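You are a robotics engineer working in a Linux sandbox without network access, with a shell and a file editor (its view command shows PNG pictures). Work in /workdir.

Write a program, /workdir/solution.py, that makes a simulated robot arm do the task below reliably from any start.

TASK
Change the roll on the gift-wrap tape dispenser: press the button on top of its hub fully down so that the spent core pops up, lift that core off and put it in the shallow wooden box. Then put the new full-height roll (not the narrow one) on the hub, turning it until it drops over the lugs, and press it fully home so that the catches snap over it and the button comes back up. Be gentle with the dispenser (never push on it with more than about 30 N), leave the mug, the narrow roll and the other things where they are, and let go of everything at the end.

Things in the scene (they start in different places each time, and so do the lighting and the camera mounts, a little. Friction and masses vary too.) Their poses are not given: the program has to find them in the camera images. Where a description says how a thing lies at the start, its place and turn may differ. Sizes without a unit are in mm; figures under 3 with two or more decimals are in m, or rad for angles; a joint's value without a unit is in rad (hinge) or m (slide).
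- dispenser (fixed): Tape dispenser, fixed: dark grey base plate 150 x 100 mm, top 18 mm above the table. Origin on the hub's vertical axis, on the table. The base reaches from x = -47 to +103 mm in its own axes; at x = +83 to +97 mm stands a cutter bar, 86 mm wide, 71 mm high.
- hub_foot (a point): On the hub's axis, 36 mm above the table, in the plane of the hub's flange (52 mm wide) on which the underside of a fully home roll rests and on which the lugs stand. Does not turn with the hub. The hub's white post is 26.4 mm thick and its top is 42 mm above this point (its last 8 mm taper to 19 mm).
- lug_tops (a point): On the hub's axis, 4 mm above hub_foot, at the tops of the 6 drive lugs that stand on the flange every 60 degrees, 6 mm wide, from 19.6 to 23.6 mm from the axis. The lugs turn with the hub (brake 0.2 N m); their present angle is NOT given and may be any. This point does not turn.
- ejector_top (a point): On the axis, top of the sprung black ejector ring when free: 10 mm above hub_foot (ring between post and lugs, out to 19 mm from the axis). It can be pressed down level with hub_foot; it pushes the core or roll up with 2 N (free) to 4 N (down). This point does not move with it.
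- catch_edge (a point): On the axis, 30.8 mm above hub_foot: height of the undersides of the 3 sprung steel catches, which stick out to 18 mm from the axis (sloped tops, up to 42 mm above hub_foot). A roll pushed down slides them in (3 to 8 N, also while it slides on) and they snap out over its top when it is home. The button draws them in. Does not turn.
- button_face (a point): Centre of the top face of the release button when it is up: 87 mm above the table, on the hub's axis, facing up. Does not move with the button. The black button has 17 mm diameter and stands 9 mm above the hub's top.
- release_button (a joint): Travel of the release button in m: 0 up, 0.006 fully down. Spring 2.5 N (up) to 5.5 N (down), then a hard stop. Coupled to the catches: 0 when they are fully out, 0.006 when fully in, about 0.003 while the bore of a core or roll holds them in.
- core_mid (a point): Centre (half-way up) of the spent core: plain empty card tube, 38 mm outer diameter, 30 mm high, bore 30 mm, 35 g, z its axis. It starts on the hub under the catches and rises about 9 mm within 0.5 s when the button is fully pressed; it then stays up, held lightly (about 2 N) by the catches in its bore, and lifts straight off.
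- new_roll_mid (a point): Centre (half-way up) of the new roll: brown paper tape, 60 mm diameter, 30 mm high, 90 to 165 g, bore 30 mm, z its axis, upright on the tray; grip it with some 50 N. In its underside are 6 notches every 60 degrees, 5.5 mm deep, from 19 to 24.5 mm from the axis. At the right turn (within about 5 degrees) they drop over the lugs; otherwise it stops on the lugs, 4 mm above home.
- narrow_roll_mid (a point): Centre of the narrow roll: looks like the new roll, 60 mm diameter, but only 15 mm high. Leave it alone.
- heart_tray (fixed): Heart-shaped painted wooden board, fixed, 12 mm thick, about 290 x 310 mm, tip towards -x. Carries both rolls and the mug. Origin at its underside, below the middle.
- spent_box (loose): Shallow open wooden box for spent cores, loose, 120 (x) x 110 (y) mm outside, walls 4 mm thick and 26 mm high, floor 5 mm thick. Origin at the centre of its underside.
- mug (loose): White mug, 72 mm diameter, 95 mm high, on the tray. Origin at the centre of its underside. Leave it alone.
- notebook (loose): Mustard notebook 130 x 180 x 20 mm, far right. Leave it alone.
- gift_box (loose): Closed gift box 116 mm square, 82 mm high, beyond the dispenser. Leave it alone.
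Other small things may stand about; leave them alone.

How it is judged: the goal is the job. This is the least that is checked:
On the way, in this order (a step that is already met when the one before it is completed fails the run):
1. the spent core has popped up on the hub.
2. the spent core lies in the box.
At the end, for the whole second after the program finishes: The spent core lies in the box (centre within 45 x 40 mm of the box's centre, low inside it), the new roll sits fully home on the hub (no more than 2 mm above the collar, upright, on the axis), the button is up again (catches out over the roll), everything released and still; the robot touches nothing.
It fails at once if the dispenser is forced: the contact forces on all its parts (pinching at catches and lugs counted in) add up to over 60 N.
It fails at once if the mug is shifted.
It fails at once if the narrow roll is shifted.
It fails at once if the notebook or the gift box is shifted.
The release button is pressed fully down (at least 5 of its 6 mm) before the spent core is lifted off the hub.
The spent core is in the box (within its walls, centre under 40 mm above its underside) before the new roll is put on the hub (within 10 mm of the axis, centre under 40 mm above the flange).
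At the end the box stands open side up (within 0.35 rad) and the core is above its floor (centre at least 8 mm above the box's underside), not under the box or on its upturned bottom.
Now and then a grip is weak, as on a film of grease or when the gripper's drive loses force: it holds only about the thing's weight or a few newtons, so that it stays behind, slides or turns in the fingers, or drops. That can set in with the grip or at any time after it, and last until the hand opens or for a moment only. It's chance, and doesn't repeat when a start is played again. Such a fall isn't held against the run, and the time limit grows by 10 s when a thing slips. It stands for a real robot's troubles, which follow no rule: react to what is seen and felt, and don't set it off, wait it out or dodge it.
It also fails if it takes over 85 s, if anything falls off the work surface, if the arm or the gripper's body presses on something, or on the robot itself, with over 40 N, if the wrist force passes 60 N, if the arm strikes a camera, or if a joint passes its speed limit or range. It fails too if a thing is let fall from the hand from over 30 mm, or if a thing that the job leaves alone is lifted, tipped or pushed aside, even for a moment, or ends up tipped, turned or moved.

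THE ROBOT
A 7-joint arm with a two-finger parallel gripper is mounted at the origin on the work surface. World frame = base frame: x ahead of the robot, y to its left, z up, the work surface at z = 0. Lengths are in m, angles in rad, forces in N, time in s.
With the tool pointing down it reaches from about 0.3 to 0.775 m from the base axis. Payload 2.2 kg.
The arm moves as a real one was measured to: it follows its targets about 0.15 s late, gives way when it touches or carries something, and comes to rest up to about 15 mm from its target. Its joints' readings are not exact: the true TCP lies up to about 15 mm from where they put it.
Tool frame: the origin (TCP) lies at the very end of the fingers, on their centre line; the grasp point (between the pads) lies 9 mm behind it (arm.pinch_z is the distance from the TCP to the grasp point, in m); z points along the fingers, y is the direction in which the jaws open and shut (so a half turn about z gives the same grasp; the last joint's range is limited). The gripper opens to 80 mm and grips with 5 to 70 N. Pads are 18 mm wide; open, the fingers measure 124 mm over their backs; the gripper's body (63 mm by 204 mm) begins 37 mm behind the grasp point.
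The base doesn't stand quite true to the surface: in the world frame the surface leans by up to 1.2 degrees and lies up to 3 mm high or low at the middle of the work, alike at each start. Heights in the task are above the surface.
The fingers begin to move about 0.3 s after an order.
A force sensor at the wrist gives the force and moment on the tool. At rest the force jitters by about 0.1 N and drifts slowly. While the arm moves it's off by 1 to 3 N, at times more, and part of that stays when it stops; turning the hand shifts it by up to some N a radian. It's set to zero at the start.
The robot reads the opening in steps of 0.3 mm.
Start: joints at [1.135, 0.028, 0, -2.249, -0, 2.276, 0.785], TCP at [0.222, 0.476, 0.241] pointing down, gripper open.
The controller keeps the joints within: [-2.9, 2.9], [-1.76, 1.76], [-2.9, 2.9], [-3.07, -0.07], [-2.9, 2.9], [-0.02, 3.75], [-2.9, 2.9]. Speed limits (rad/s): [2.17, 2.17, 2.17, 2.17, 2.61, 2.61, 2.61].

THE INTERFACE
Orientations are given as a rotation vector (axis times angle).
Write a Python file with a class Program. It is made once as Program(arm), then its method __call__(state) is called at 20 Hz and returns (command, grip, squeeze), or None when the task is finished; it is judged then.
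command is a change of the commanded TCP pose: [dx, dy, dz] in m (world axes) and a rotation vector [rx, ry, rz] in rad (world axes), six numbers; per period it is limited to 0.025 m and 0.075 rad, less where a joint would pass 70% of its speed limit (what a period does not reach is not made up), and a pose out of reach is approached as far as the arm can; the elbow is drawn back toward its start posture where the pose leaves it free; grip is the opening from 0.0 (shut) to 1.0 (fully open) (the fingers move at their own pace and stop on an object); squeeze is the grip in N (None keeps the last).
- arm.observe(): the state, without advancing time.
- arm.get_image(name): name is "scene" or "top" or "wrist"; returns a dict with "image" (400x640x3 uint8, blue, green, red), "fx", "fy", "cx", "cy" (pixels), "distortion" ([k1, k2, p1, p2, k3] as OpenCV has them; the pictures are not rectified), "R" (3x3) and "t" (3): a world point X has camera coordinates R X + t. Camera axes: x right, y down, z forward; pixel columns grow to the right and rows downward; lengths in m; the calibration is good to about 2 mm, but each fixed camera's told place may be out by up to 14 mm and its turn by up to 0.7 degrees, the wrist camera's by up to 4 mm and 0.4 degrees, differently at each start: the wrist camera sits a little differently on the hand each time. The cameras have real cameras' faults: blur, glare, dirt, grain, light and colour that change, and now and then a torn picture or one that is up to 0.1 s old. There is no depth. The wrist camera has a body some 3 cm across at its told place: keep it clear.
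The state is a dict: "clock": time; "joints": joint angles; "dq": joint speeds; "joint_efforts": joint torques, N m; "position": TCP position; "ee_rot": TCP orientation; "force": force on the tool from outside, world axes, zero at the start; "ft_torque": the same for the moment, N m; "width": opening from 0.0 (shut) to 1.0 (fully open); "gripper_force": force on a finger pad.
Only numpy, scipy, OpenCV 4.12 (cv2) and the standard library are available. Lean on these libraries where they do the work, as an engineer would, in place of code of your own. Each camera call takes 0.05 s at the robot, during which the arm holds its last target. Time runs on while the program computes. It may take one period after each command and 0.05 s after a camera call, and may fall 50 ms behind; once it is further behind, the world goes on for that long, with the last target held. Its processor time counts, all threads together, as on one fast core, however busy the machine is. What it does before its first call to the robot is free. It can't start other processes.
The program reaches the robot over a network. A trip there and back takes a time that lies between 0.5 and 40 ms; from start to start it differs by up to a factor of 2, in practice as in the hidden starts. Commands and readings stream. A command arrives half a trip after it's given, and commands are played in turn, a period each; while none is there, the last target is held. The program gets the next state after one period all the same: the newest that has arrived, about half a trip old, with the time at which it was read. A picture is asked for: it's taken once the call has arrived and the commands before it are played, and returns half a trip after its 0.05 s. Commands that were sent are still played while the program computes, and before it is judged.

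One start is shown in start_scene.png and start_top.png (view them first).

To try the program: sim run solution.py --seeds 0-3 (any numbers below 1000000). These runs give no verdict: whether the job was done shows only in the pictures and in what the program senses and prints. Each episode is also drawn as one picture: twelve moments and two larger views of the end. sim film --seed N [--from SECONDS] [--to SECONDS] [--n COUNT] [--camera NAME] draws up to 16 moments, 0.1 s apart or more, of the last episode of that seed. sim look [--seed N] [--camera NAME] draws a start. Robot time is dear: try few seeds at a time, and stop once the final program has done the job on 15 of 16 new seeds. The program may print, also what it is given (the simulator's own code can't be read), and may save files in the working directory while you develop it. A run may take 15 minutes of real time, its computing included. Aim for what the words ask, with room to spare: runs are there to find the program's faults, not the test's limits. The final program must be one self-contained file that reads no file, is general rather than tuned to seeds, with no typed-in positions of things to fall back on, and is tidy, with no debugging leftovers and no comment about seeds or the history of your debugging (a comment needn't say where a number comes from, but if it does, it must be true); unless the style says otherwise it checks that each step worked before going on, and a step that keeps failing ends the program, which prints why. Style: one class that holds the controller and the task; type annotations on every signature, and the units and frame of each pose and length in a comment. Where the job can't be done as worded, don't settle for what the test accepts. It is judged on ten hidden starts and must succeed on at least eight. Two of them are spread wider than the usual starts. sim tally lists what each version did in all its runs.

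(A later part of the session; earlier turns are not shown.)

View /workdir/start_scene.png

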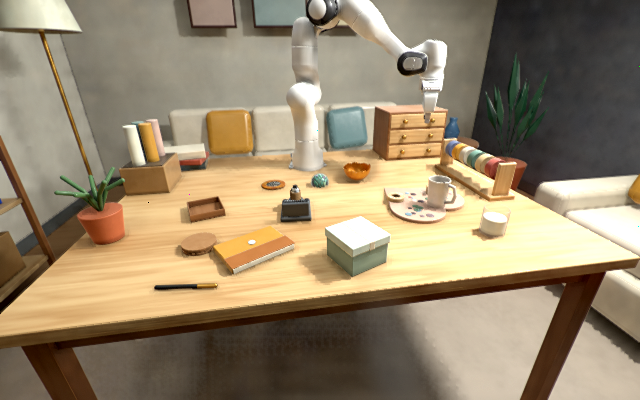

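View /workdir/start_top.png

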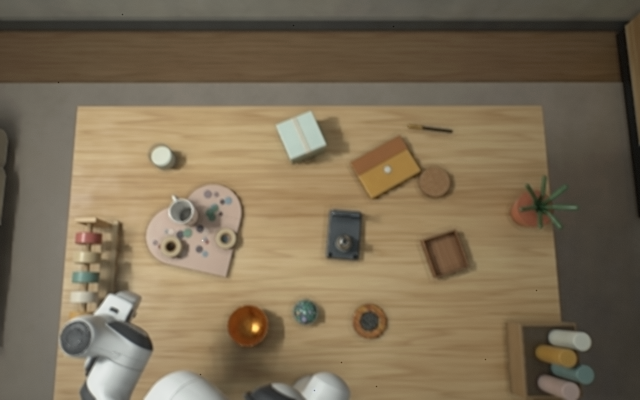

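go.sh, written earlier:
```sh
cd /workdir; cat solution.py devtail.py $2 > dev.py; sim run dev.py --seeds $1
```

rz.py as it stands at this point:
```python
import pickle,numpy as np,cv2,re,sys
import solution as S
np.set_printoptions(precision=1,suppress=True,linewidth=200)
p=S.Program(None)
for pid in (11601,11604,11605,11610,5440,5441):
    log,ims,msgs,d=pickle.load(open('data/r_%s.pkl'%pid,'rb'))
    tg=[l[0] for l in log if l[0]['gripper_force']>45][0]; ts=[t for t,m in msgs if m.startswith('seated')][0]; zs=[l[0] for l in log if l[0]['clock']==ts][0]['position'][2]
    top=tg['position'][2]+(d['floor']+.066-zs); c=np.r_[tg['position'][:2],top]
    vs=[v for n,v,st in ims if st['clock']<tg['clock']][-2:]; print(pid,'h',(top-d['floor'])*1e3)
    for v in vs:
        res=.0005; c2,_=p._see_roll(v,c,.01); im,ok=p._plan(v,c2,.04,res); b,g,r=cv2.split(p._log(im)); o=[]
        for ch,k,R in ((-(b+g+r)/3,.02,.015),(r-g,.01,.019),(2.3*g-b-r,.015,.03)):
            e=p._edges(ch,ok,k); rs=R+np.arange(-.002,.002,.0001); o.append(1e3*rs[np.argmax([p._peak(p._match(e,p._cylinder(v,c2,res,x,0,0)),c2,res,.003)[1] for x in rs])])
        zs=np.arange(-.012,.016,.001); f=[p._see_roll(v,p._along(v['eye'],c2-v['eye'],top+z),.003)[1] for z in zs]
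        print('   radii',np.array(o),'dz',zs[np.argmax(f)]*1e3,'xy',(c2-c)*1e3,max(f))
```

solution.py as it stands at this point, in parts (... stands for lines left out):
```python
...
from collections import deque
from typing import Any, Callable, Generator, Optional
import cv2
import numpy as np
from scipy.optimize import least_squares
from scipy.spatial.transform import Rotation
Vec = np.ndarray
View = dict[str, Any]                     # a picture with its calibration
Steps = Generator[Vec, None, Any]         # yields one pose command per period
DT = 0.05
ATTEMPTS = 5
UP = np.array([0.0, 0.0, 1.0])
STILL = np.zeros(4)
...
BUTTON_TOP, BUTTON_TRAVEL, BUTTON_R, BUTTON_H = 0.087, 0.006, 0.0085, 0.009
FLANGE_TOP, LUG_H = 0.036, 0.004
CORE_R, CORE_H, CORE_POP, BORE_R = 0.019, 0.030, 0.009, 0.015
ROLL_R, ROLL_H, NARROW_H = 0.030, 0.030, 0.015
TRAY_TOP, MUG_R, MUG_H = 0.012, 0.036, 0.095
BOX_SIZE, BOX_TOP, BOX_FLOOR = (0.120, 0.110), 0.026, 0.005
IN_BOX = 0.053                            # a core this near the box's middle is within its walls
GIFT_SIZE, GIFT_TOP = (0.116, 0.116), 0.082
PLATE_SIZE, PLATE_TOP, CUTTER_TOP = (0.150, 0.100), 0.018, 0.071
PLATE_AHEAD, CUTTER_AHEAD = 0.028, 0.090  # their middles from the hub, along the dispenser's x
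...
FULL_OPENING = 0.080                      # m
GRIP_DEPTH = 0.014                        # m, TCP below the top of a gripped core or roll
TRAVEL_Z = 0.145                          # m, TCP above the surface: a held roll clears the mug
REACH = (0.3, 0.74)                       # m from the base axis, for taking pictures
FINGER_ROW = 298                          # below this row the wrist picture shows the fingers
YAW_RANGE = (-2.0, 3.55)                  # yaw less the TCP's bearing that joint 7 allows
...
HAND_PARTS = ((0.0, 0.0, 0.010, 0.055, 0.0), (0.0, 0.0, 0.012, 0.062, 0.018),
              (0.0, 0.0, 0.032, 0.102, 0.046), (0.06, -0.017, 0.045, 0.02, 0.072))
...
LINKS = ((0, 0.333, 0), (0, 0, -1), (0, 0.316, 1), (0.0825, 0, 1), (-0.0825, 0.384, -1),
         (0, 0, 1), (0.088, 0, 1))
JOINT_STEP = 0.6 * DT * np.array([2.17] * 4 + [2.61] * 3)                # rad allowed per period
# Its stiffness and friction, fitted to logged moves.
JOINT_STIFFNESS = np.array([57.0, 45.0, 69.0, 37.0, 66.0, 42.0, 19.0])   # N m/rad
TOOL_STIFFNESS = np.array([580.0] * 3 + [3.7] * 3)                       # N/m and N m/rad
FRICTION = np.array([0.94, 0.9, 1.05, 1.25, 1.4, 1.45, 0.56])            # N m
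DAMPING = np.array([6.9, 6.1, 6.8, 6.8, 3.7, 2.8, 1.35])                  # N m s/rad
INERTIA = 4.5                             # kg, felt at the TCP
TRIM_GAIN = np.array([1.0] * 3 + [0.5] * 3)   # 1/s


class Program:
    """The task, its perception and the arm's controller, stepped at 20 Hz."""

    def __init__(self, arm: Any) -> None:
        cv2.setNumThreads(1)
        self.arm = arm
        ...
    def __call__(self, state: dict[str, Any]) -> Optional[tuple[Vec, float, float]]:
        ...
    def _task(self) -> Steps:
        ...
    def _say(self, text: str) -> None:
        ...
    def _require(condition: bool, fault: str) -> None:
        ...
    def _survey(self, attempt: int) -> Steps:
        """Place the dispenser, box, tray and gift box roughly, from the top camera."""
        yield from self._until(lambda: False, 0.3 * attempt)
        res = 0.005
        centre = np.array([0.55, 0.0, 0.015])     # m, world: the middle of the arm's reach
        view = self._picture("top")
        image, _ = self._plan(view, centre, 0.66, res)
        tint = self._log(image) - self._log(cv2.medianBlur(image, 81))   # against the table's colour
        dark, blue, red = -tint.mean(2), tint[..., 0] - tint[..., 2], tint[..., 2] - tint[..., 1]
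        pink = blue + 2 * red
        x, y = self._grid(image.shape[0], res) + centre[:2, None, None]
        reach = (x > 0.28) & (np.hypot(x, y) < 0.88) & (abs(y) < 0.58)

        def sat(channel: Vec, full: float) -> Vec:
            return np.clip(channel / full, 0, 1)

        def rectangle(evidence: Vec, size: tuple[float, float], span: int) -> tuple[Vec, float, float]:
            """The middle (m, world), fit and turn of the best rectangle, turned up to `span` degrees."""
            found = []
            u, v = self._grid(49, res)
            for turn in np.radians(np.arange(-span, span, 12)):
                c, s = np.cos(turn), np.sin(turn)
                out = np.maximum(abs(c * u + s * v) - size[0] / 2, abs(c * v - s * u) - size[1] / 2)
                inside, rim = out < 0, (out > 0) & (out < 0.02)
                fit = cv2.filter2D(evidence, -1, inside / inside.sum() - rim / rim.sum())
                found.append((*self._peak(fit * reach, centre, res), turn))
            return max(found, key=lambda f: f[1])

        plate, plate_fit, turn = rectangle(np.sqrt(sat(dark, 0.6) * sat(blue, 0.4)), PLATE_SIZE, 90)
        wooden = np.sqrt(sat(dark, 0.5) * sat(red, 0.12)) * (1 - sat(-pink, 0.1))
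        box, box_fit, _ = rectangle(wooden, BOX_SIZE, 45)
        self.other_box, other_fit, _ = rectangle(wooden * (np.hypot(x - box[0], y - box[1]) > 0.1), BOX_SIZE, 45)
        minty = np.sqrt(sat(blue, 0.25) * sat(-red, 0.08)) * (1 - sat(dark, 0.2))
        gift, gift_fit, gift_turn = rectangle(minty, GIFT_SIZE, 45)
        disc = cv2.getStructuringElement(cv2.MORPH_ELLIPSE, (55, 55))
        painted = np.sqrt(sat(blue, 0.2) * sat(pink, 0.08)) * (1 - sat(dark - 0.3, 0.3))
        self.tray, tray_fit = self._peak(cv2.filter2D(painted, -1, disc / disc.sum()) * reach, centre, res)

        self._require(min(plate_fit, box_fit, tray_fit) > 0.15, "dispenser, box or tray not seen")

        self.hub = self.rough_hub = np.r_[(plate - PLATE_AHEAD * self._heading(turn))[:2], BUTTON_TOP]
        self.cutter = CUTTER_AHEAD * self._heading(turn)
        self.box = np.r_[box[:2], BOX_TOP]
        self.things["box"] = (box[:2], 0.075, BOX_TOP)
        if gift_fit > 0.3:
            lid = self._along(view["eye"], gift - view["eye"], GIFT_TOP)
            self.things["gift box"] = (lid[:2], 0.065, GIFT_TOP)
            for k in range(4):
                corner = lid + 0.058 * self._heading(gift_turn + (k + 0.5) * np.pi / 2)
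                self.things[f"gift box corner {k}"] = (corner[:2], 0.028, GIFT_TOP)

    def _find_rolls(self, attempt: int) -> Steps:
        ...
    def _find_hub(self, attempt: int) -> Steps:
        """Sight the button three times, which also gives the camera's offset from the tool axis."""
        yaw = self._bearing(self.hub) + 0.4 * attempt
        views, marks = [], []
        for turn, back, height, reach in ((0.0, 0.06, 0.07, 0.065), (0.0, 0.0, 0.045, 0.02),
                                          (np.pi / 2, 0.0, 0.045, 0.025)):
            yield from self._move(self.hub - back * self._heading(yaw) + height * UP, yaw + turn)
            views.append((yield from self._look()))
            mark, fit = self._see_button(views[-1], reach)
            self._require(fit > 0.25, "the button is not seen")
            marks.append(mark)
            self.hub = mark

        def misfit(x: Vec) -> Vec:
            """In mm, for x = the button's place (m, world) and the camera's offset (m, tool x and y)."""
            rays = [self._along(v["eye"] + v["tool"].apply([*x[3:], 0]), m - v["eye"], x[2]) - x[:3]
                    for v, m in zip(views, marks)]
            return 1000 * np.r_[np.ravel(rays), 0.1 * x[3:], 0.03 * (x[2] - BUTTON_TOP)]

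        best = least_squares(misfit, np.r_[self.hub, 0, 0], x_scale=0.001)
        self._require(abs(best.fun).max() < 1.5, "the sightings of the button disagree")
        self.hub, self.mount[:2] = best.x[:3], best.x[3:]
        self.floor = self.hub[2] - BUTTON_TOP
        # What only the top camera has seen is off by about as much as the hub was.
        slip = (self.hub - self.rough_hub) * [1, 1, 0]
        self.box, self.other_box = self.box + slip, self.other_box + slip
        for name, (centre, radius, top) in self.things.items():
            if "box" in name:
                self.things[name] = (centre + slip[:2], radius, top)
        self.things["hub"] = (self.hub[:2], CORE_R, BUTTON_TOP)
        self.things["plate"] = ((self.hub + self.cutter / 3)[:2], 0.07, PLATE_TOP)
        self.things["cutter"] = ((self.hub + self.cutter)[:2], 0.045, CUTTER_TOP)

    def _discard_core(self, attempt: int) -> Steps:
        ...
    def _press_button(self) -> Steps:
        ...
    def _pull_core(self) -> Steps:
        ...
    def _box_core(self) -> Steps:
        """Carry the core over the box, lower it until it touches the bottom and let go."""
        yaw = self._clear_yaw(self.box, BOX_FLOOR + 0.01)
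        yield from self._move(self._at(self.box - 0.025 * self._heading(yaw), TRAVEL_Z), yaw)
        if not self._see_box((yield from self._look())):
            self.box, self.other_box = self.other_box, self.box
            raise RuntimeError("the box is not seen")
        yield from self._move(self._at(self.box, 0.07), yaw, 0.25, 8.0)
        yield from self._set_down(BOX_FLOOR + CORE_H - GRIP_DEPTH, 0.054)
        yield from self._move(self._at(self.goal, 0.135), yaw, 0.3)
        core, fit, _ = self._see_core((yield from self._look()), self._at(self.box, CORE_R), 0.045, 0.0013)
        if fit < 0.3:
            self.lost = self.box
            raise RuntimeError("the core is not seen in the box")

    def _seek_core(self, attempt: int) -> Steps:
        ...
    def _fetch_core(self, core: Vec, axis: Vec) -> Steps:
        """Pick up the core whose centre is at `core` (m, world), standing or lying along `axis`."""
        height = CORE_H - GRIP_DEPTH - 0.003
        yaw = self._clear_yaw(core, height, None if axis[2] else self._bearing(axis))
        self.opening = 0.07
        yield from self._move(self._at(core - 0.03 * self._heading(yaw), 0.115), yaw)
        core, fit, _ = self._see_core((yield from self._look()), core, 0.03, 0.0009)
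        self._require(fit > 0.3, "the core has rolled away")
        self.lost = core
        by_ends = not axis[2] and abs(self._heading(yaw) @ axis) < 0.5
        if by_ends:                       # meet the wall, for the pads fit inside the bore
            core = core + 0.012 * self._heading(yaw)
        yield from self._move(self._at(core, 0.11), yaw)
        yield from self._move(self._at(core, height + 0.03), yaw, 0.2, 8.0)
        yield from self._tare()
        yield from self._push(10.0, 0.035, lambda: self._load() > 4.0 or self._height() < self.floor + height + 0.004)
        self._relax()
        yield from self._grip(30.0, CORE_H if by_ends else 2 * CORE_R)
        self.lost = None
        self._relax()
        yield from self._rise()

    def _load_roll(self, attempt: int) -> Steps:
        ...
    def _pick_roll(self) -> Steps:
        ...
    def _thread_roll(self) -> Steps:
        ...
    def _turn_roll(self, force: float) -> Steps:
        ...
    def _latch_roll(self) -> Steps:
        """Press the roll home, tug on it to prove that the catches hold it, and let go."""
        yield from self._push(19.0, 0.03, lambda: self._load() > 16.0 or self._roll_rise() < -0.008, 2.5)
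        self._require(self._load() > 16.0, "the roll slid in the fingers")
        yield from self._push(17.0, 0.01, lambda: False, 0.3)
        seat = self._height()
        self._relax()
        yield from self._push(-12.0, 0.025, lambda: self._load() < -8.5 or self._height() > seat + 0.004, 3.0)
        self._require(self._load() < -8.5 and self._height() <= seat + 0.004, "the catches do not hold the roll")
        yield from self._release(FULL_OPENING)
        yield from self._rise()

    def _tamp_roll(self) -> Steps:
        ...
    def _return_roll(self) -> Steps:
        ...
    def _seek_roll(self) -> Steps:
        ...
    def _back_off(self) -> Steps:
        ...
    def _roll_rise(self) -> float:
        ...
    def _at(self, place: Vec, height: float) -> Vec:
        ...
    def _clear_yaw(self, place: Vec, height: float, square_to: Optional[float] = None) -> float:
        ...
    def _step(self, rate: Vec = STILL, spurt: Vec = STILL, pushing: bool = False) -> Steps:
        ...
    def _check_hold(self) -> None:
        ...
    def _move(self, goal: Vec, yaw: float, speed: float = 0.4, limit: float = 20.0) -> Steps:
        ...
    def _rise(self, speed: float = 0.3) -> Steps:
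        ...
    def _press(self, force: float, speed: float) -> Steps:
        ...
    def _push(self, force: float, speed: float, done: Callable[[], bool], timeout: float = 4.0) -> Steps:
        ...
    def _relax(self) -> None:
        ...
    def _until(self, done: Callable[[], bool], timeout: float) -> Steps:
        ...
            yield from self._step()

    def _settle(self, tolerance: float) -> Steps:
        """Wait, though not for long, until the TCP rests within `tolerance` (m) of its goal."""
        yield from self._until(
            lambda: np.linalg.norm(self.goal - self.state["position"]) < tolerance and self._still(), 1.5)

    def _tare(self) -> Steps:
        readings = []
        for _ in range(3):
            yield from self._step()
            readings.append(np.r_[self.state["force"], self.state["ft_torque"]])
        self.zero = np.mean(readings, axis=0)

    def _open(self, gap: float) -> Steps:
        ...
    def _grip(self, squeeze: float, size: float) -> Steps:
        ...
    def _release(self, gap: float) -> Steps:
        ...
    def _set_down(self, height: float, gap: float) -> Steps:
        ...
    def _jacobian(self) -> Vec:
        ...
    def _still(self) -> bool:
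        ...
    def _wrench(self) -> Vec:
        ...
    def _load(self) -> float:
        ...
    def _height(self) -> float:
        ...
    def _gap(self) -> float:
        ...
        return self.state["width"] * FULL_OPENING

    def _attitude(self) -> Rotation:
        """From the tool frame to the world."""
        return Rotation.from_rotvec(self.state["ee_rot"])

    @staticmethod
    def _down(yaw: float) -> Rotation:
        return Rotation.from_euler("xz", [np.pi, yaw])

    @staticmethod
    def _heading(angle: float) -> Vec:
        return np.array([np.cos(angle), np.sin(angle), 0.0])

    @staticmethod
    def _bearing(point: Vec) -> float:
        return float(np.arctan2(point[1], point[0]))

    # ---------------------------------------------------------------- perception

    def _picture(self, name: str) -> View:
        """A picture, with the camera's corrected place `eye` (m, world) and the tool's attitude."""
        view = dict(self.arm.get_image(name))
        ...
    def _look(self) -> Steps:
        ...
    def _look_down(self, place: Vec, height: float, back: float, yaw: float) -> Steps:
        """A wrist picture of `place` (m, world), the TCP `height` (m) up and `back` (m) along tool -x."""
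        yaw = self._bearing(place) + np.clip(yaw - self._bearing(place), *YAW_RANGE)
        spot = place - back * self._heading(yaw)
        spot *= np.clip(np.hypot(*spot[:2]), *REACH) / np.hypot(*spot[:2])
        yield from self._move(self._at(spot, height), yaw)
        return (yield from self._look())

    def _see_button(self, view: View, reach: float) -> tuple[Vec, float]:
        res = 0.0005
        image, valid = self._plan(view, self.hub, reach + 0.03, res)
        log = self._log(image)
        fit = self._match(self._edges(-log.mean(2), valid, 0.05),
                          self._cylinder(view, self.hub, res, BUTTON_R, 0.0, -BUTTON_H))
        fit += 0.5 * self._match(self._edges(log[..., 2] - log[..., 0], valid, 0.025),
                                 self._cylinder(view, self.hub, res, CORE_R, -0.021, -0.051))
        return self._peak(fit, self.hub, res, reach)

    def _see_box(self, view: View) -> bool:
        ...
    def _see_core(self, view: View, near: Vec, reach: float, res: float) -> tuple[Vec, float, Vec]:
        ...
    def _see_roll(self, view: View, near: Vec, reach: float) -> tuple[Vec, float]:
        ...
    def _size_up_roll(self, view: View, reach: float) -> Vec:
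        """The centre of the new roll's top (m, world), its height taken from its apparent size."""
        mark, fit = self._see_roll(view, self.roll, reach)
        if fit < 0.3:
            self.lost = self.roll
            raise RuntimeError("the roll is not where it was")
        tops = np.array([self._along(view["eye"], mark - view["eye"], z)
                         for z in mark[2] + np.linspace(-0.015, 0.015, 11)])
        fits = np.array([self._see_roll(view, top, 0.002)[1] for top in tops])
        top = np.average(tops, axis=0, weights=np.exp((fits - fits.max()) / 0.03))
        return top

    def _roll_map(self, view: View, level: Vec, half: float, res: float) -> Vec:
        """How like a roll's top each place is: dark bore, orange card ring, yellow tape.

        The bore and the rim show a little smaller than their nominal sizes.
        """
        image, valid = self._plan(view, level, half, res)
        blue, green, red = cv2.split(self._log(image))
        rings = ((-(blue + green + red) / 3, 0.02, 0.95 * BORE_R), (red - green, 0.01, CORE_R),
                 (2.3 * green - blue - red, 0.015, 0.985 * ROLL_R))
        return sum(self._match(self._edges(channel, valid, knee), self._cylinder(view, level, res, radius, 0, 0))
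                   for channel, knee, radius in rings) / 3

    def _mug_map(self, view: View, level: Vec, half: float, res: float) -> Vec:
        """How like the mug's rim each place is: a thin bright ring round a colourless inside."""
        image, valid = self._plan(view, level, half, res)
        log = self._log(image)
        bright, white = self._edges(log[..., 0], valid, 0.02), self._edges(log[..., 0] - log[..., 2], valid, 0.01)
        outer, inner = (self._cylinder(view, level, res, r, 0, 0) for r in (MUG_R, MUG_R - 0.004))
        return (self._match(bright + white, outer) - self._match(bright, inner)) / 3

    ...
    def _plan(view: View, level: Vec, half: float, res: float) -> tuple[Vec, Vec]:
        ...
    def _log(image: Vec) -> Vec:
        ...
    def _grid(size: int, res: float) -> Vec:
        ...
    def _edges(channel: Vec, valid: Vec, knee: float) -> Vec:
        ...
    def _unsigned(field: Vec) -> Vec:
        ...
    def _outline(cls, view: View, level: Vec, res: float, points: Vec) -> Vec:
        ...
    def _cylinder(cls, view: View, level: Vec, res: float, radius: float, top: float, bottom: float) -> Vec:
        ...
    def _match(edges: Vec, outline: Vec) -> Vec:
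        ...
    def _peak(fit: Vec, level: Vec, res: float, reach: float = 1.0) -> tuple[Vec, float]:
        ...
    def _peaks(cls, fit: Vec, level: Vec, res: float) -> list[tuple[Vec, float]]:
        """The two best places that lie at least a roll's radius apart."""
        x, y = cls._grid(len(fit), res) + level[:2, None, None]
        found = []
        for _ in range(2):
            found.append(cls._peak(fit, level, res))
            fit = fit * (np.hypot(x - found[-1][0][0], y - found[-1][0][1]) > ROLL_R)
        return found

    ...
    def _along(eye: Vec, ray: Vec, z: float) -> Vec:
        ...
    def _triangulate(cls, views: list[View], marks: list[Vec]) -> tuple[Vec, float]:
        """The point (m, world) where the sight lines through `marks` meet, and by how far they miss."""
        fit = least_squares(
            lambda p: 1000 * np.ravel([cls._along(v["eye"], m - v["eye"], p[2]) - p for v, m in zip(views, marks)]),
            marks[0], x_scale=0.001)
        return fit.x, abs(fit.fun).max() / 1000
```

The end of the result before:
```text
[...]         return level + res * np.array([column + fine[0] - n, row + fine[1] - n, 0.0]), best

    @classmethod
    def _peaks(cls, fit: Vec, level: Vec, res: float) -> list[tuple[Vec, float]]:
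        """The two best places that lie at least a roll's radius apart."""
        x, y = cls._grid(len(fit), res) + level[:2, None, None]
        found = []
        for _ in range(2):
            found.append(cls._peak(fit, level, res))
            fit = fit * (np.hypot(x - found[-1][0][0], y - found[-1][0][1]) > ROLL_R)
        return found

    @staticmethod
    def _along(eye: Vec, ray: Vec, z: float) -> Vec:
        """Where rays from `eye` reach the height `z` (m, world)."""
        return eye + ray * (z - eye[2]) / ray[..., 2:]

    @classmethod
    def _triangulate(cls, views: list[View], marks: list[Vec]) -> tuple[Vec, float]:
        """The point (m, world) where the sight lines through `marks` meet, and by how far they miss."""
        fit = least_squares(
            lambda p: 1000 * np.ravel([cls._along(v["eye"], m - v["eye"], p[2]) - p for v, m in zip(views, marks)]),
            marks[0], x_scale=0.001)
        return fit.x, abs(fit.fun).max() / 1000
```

```bash
cd /workdir && cp solution.py solution_before_tidy.py && python3 - <<'E'
s=open('solution.py').read()
def r(a,b):
    global s
    assert s.count(a)==1,(a,s.count(a))
    s=s.replace(a,b)
r("""        self.other_box, other_fit, _ = rectangle(wooden * (np.hypot(x - box[0], y - box[1]) > 0.1), BOX_SIZE, 45)
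""","""        elsewhere = np.hypot(x - box[0], y - box[1]) > 0.1
        self.other_box, _, _ = rectangle(wooden * elsewhere, BOX_SIZE, 45)
""")
r("""
        self._require(min(plate_fit, box_fit, tray_fit)""","""        self._require(min(plate_fit, box_fit, tray_fit)""")
r("1.35])                  # N m s/rad","1.35])                 # N m s/rad")
r("""TRIM_GAIN = np.array([1.0] * 3 + [0.5] * 3)   # 1/s""","""TRIM_GAIN = np.array([1.0] * 3 + [0.5] * 3)                              # 1/s, position and turn""")
r("INERTIA = 4.5                             # kg, felt at the TCP\n","INERTIA = 4.5"+" "*60+"# kg, felt at the TCP\n\n# The controller's integral gain.\n")
r("slip = (self.hub","bias = (self.hub"); r("self.box + slip, self.other_box + slip","self.box + bias, self.other_box + bias"); r("centre + slip[:2]","centre + bias[:2]")
r("core, fit, _ = self._see_core((yield from self._look()), self._at(self.box","_, fit, _ = self._see_core((yield from self._look()), self._at(self.box")
r("""        yield from self._push(10.0, 0.035, lambda: self._load() > 4.0 or self._height() < self.floor + height + 0.004)
""","""        lowest = self.floor + height + 0.004
        yield from self._push(10.0, 0.035, lambda: self._load() > 4.0 or self._height() < lowest)
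""")
r("""        seat = self._height()
""","""        loose = self._height() + 0.004    # a latched roll does not rise this far
""")
r("self._height() > seat + 0.004, 3.0)","self._height() > loose, 3.0)")
r("self._height() <= seat + 0.004,","self._height() <= loose,")
r("""        top = np.average(tops, axis=0, weights=np.exp((fits - fits.max()) / 0.03))
        return top
""","""        return np.average(tops, axis=0, weights=np.exp((fits - fits.max()) / 0.03))
""")
r("""        return sum(self._match(self._edges(channel, valid, knee), self._cylinder(view, level, res, radius, 0, 0))
                   for""","""        return sum(self._match(self._edges(channel, valid, knee),
                               self._cylinder(view, level, res, radius, 0, 0))
                   for""")
r("""        bright, white = self._edges(log[..., 0], valid, 0.02), self._edges(log[..., 0] - log[..., 2], valid, 0.01)
""","""        bright = self._edges(log[..., 0], valid, 0.02)
        white = self._edges(log[..., 0] - log[..., 2], valid, 0.01)
""")
r("""        fit = least_squares(
            lambda p: 1000 * np.ravel([cls._along(v["eye"], m - v["eye"], p[2]) - p for v, m in zip(views, marks)]),
            marks[0], x_scale=0.001)
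""","""        def misfit(point: Vec) -> Vec:
            \"\"\"In mm, for a `point` (m, world).\"\"\"
            return 1000 * np.ravel([cls._along(v["eye"], m - v["eye"], point[2]) - point
                                    for v, m in zip(views, marks)])

        fit = least_squares(misfit, marks[0], x_scale=0.001)
""")
r("""    def _see_button(self, view: View, reach: float) -> tuple[Vec, float]:
""","""    def _see_button(self, view: View, reach: float) -> tuple[Vec, float]:
        \"\"\"The centre of the button's face (m, world) within `reach` (m) of where it is due, and the fit.\"\"\"
""")
r("""    def _tare(self) -> Steps:
""","""    def _tare(self) -> Steps:
        \"\"\"Take the present wrench as free of contact.\"\"\"
""")
r("""    def _down(yaw: float) -> Rotation:
""","""    def _down(yaw: float) -> Rotation:
        \"\"\"The attitude (tool frame to world) that points the tool down at `yaw` (rad, world).\"\"\"
""")
r("""    def _heading(angle: float) -> Vec:
""","""    def _heading(angle: float) -> Vec:
        \"\"\"The level unit vector at `angle` (rad) from the world's x axis.\"\"\"
""")
r("""    def _bearing(point: Vec) -> float:
""","""    def _bearing(point: Vec) -> float:
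        \"\"\"The angle (rad) of `point` (m, world) round the base axis.\"\"\"
""")
r("""        \"\"\"How like the mug's rim each place is: a thin bright ring round a colourless inside.\"\"\"""","""        \"\"\"How like the mug's rim each place of a plan is: a thin bright ring round a colourless inside.\"\"\"""")
r("How like a roll's top each place is:","How like a roll's top each place of a plan is:")
r("""        \"\"\"The two best places that lie""","""        \"\"\"The two best places (m, world), with their fits, that lie""")
r("""and by how far they miss.""","""and their miss (m).""")
open('solution.py','w').write(s)
E
awk 'length>110{print FILENAME": "FNR": "length}' solution.py; sed -n 44,62p solution.py; python3 -c "import solution"; python3 -m pyflakes solution.py 2>&1 | head; sim run solution.py --seeds 200-203
```

```text
FINGER_ROW = 298                          # below this row the wrist picture shows the fingers
YAW_RANGE = (-2.0, 3.55)                  # yaw less the TCP's bearing that joint 7 allows
# Boxes round the fingertips, fingers, body and camera, m, tool frame: middle (x, y),
# half sizes (x, y), and the underside's height above the TCP.
HAND_PARTS = ((0.0, 0.0, 0.010, 0.055, 0.0), (0.0, 0.0, 0.012, 0.062, 0.018),
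              (0.0, 0.0, 0.032, 0.102, 0.046), (0.06, -0.017, 0.045, 0.02, 0.072))

# The arm: modified Denavit-Hartenberg a (m), d (m) and alpha (quarter turns) of each link.
LINKS = ((0, 0.333, 0), (0, 0, -1), (0, 0.316, 1), (0.0825, 0, 1), (-0.0825, 0.384, -1),
         (0, 0, 1), (0.088, 0, 1))
JOINT_STEP = 0.6 * DT * np.array([2.17] * 4 + [2.61] * 3)                # rad allowed per period
# Its stiffness and friction, fitted to logged moves.
JOINT_STIFFNESS = np.array([57.0, 45.0, 69.0, 37.0, 66.0, 42.0, 19.0])   # N m/rad
TOOL_STIFFNESS = np.array([580.0] * 3 + [3.7] * 3)                       # N/m and N m/rad
FRICTION = np.array([0.94, 0.9, 1.05, 1.25, 1.4, 1.45, 0.56])            # N m
DAMPING = np.array([6.9, 6.1, 6.8, 6.8, 3.7, 2.8, 1.35])                 # N m s/rad
INERTIA = 4.5                                                            # kg, felt at the TCP

# The controller's integral gain.
seed 200: ran (53.36 s, 0.06 s of it while the program computed)
  peaks (forces smoothed over 0.04 s; joint_speed as a share of its limit): {'wrist_N': 18.28, 'joint_speed': 0.55}
  printed:
     33.6 s  load the roll: the grip is weak
     52.0 s  done: the core is in the box and the new roll is latched
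seed 201: ran (45.51 s)
  peaks (forces smoothed over 0.04 s; joint_speed as a share of its limit): {'wrist_N': 18.61, 'joint_speed': 0.55}
  printed:
     44.2 s  done: the core is in the box and the new roll is latched
seed 202: ran (47.87 s)
  peaks (forces smoothed over 0.04 s; joint_speed as a share of its limit): {'wrist_N': 21.22, 'joint_speed': 0.68}
  printed:
     46.5 s  done: the core is in the box and the new roll is latched
seed 203: ran (43.0 s)
  peaks (forces smoothed over 0.04 s; joint_speed as a share of its limit): {'wrist_N': 17.28, 'joint_speed': 0.53}
  printed:
     41.7 s  done: the core is in the box and the new roll is latched
seed 200 drawn, picture: /workdir/pics/film_36_200.png
seed 201 drawn, picture: /workdir/pics/film_36_201.png
seed 202 drawn, picture: /workdir/pics/film_36_202.png
seed 203 drawn, picture: /workdir/pics/film_36_203.png
4 run
```

View /workdir/pics/film_36_200.png

```bash
cd /workdir && cat go.sh dropcore.py; sh go.sh 10-13 dropcore.py 2>&1 | tail -60
```

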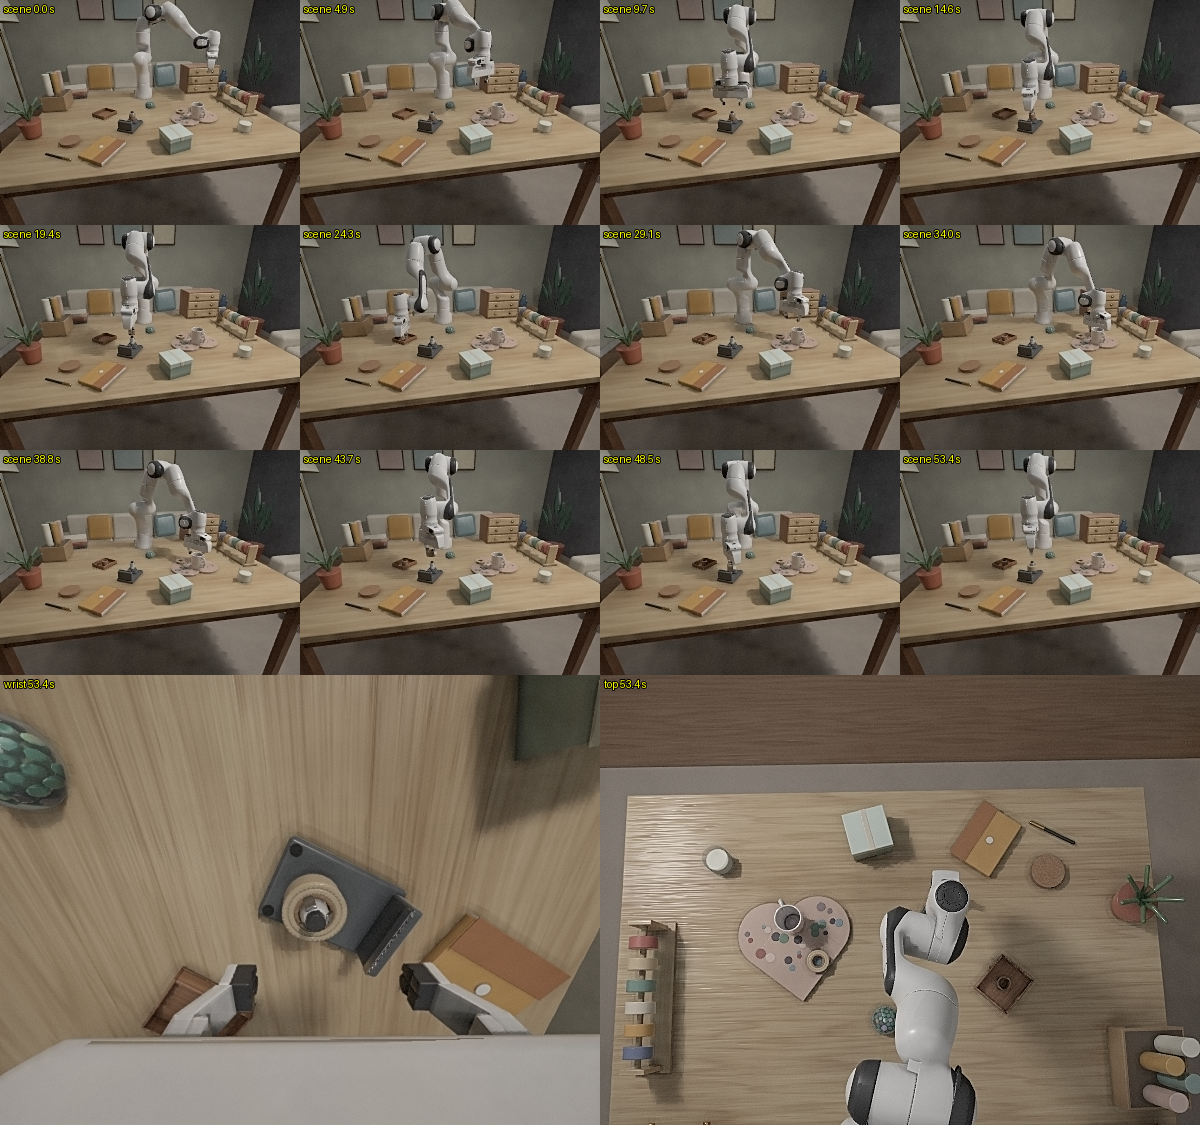

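```text
cd /workdir; cat solution.py devtail.py $2 > dev.py; sim run dev.py --seeds $1
_Q=Program
class Program(_Q):
    fired=0; n=0
    def __call__(s,st):
        r=super().__call__(st)
        if r is None: return r
        if s.core_boxed:
            pickle.dump((s.log,s.ims,s.msgs,dict(hub=s.hub,floor=s.floor,mount=s.mount,box=s.box,tray=s.tray,things=s.things)),open('data/r_%d.pkl'%os.getpid(),'wb')); print('PID',os.getpid()); return None
        if s.held and s.held<.045 and s.fired==0 and st['position'][2]>s.floor+.135:
            s.n+=1
            if s.n>(2,4,6,8)[int(s.tray[1]*1e4)%4]: s.fired=1; print('FORCED DROP',st['clock'])
        if s.fired==1:
            s.n+=100
            if s.n>300: s.fired=2
            return r[0],.55,r[2]
        return r
seed 10: ran (38.17 s, 0.44 s of it while the program computed)
  peaks (forces smoothed over 0.04 s; joint_speed as a share of its limit): {'wrist_N': 15.7, 'joint_speed': 0.55}
  printed:
    FORCED DROP 18.3667
     19.1 s  discard the core: it slipped out of the fingers
    PID 16581
seed 11: ran (43.97 s, 0.58 s of it while the program computed)
  peaks (forces smoothed over 0.04 s; joint_speed as a share of its limit): {'wrist_N': 16.34, 'joint_speed': 0.56}
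  printed:
    FORCED DROP 17.9917
     18.7 s  discard the core: it slipped out of the fingers
     23.0 s  discard the core: the fingers missed
     31.0 s  discard the core: the core is not in sight
     39.2 s  discard the core: the fingers missed
     42.4 s  discard the core: the core is not in sight
     42.4 s  stopping: could not discard the core
    PID 16582
seed 12: ran (38.25 s, 0.38 s of it while the program computed)
  peaks (forces smoothed over 0.04 s; joint_speed as a share of its limit): {'wrist_N': 16.33, 'joint_speed': 0.54}
  printed:
    FORCED DROP 18.475
     19.2 s  discard the core: it slipped out of the fingers
    PID 16586
seed 13: ran (42.1 s, 0.38 s of it while the program computed)
  peaks (forces smoothed over 0.04 s; joint_speed as a share of its limit): {'wrist_N': 17.03, 'joint_speed': 0.59}
  printed:
    FORCED DROP 19.4333
     20.1 s  discard the core: it slipped out of the fingers
    PID 16588
seed 10 drawn, picture: /workdir/pics/film_40_10.png
seed 11 drawn, picture: /workdir/pics/film_40_11.png
seed 12 drawn, picture: /workdir/pics/film_40_12.png
seed 13 drawn, picture: /workdir/pics/film_40_13.png
4 run
```

```bash
cd /workdir && cat show.py devtail.py; python3 show.py 16582; sim film --seed 11 --from 17.8 --to 25 --n 16
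```

View /workdir/pics/film_40_11.png

View /workdir/m0.png

```text
import pickle,sys,cv2,numpy as np
log,ims=pickle.load(open('data/r_%s.pkl'%sys.argv[1],'rb'))[:2]
a=[cv2.putText(cv2.resize(i[1]['image'],(480,300)),'%d %.1f'%(k,i[2]['clock']),(5,20),0,.7,(255,0,0),2) for k,i in enumerate(ims)]
while len(a)%4:a.append(a[0]*0)
cv2.imwrite('m0.png',np.vstack([np.hstack(a[i:i+4]) for i in range(0,len(a),4)]))

import pickle,os,traceback
np.set_printoptions(precision=4,suppress=True,linewidth=200)
_P=Program
class Program(_P):
    def __init__(s,arm):
        super().__init__(arm); s.log=[]; s.ims=[]; s.msgs=[]
    def _picture(s,name):
        v=super()._picture(name); s.ims.append((name,v,s.state)); return v
    def _say(s,t):
        s.msgs.append((s.state['clock'],t)); super()._say(t)
    def __call__(s,st):
        try: r=super().__call__(st)
        except Exception: print(traceback.format_exc()); r=None
        s.log.append((st,s.goal.copy(),s.yaw,s.trim.copy(),s._wrench(),s.opening))
        if r is None or (st['clock']>84 and not hasattr(s,'dumped')):
            s.dumped=1; pickle.dump((s.log,s.ims,s.msgs,dict(hub=s.hub,floor=s.floor,mount=s.mount,box=s.box,tray=s.tray,things=s.things)),open('data/r_%d.pkl'%os.getpid(),'wb')); print('PID',os.getpid())
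        return r
picture: /workdir/pics/part_2_11.png
```

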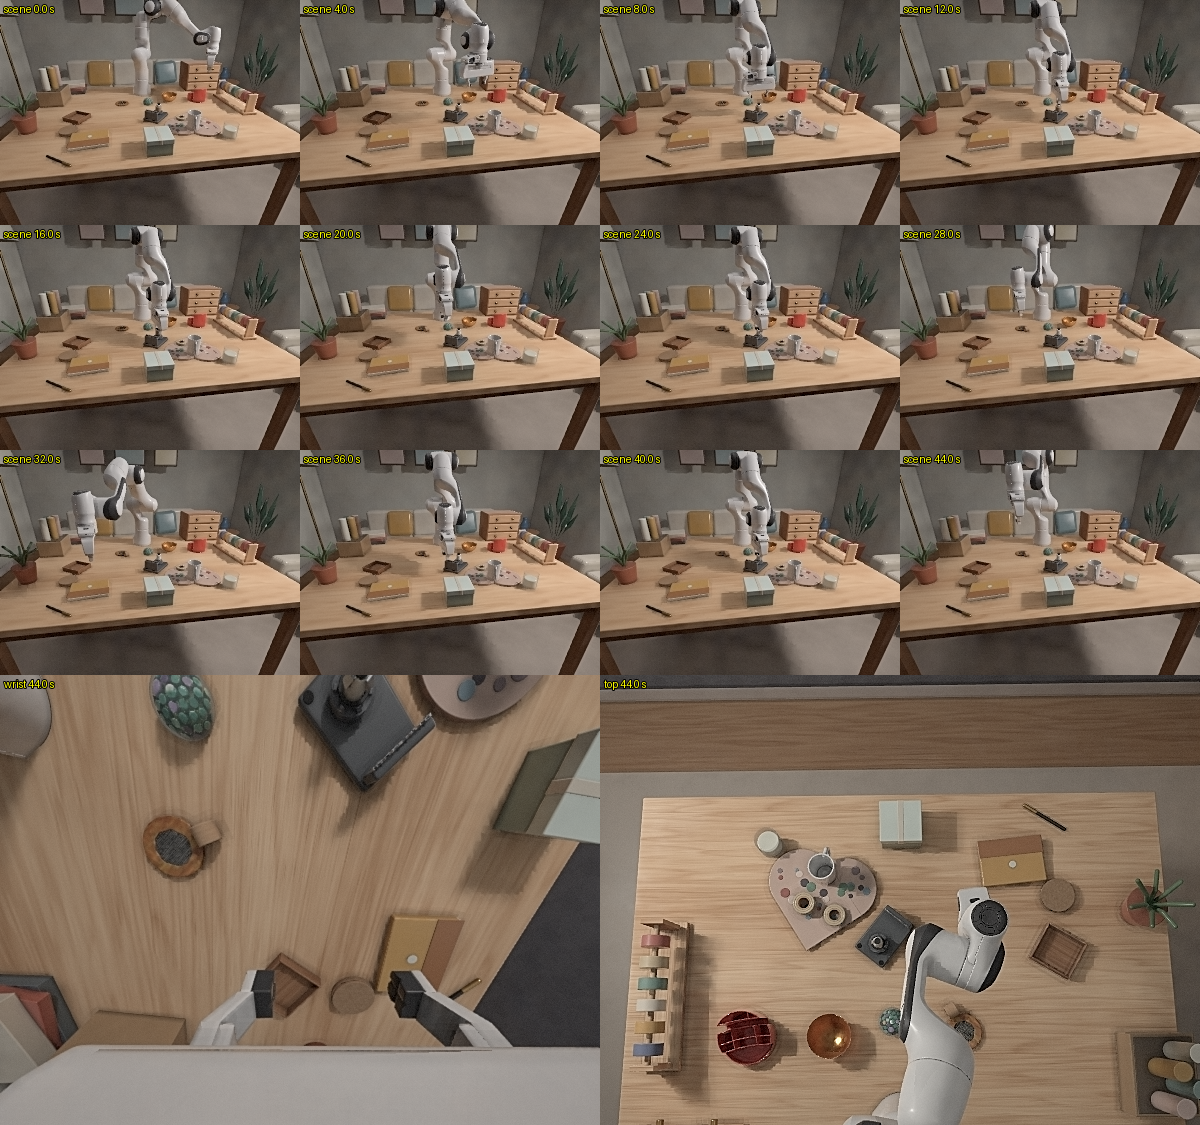

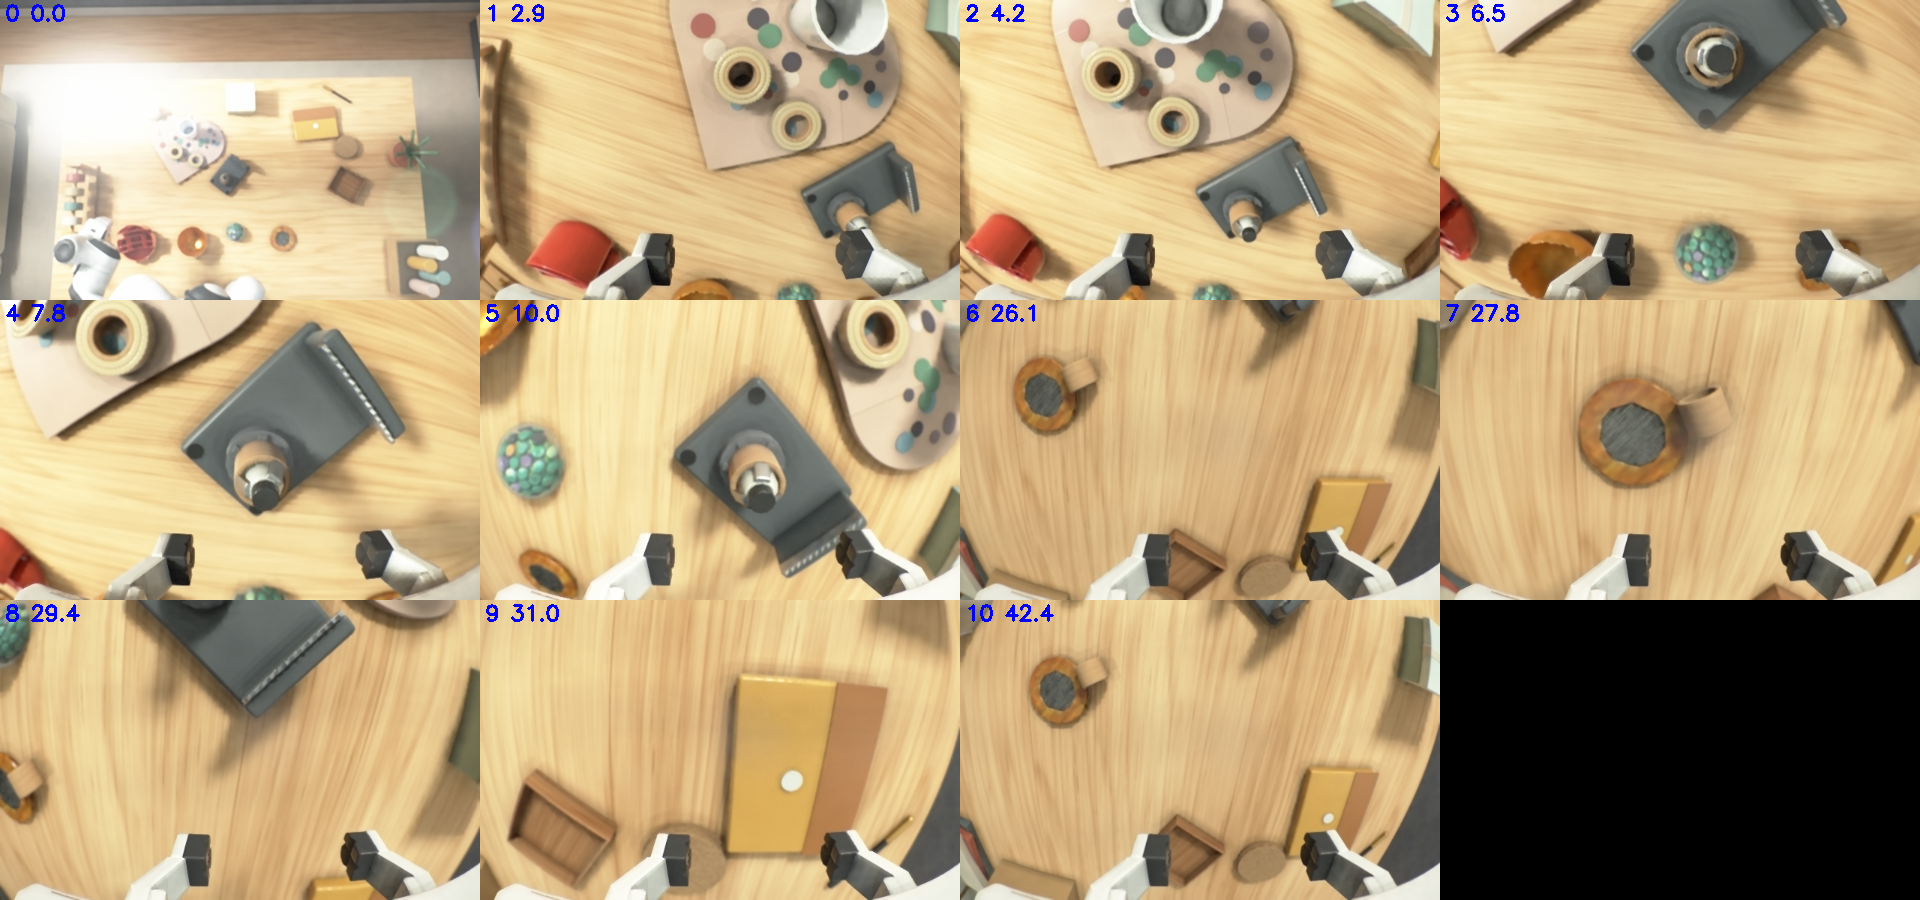

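```bash
cd /workdir && cat > chk.py <<'E'
import pickle,numpy as np,cv2,solution as S
np.set_printoptions(precision=3,suppress=True)
log,ims,msgs,d=pickle.load(open('data/r_16582.pkl','rb'))
p=S.Program(None)
for k,v in d.items(): setattr(p,k,v)
p.roll=np.array([5.,5,0])
lost=[l[0]['position'] for l in log if l[0]['clock']<18.4][-1]; print(lost,p.hub,p.box)
for i in (6,7,10):
    v=ims[i][1]
    spot=(p.hub+p.box)/2 if i!=7 else np.array([.33,-.17,0])
    t=[p._see_core(v,p._at(spot+[dx,dy,0],S.CORE_R),.065,.0014 if i!=7 else .0009) for dx in(-.13,0,.13) for dy in (-.13,0,.13)]
    print(i,ims[i][2]['position'])
    for a in sorted(t,key=lambda a:-a[1])[:4]:print('  ',a)
v=ims[7][1]
im,_=p._plan(v,p._at(np.array([.33,-.17,0]),S.CORE_R),.12,.0005); cv2.imwrite('m1.png',im)
E
python3 chk.py
```

View /workdir/m1.png

```text
[0.469 0.033 0.152] [0.469 0.052 0.095] [ 0.445 -0.443  0.026]
6 [ 0.454 -0.18   0.24 ]
   (array([ 0.282, -0.14 ,  0.027]), 0.3801405727863312, array([-0.5  ,  0.866,  0.   ]))
   (array([ 0.631, -0.267,  0.027]), 0.33357451470472443, array([-0.966,  0.259,  0.   ]))
   (array([ 0.632, -0.257,  0.027]), 0.2965258360264347, array([1., 0., 0.]))
   (array([ 0.522, -0.046,  0.027]), 0.24627726938937453, array([0., 0., 1.]))
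7 [ 0.286 -0.179  0.14 ]
   (array([ 0.232, -0.246,  0.027]), 0.2813202625044682, array([0.966, 0.259, 0.   ]))
   (array([ 0.274, -0.16 ,  0.027]), 0.278656057878372, array([-0.5  ,  0.866,  0.   ]))
   (array([ 0.246, -0.104,  0.027]), 0.25074941780082477, array([0., 1., 0.]))
   (array([ 0.248, -0.193,  0.027]), 0.22984974086284637, array([-0.707,  0.707,  0.   ]))
10 [ 0.455 -0.18   0.279]
   (array([ 0.282, -0.141,  0.027]), 0.3696732819080353, array([-0.5  ,  0.866,  0.   ]))
   (array([ 0.632, -0.267,  0.027]), 0.3246526620759026, array([-0.966,  0.259,  0.   ]))
   (array([ 0.428, -0.38 ,  0.027]), 0.303311718409652, array([-0.866,  0.5  ,  0.   ]))
   (array([ 0.632, -0.26 ,  0.027]), 0.2841175809281956, array([1., 0., 0.]))
```

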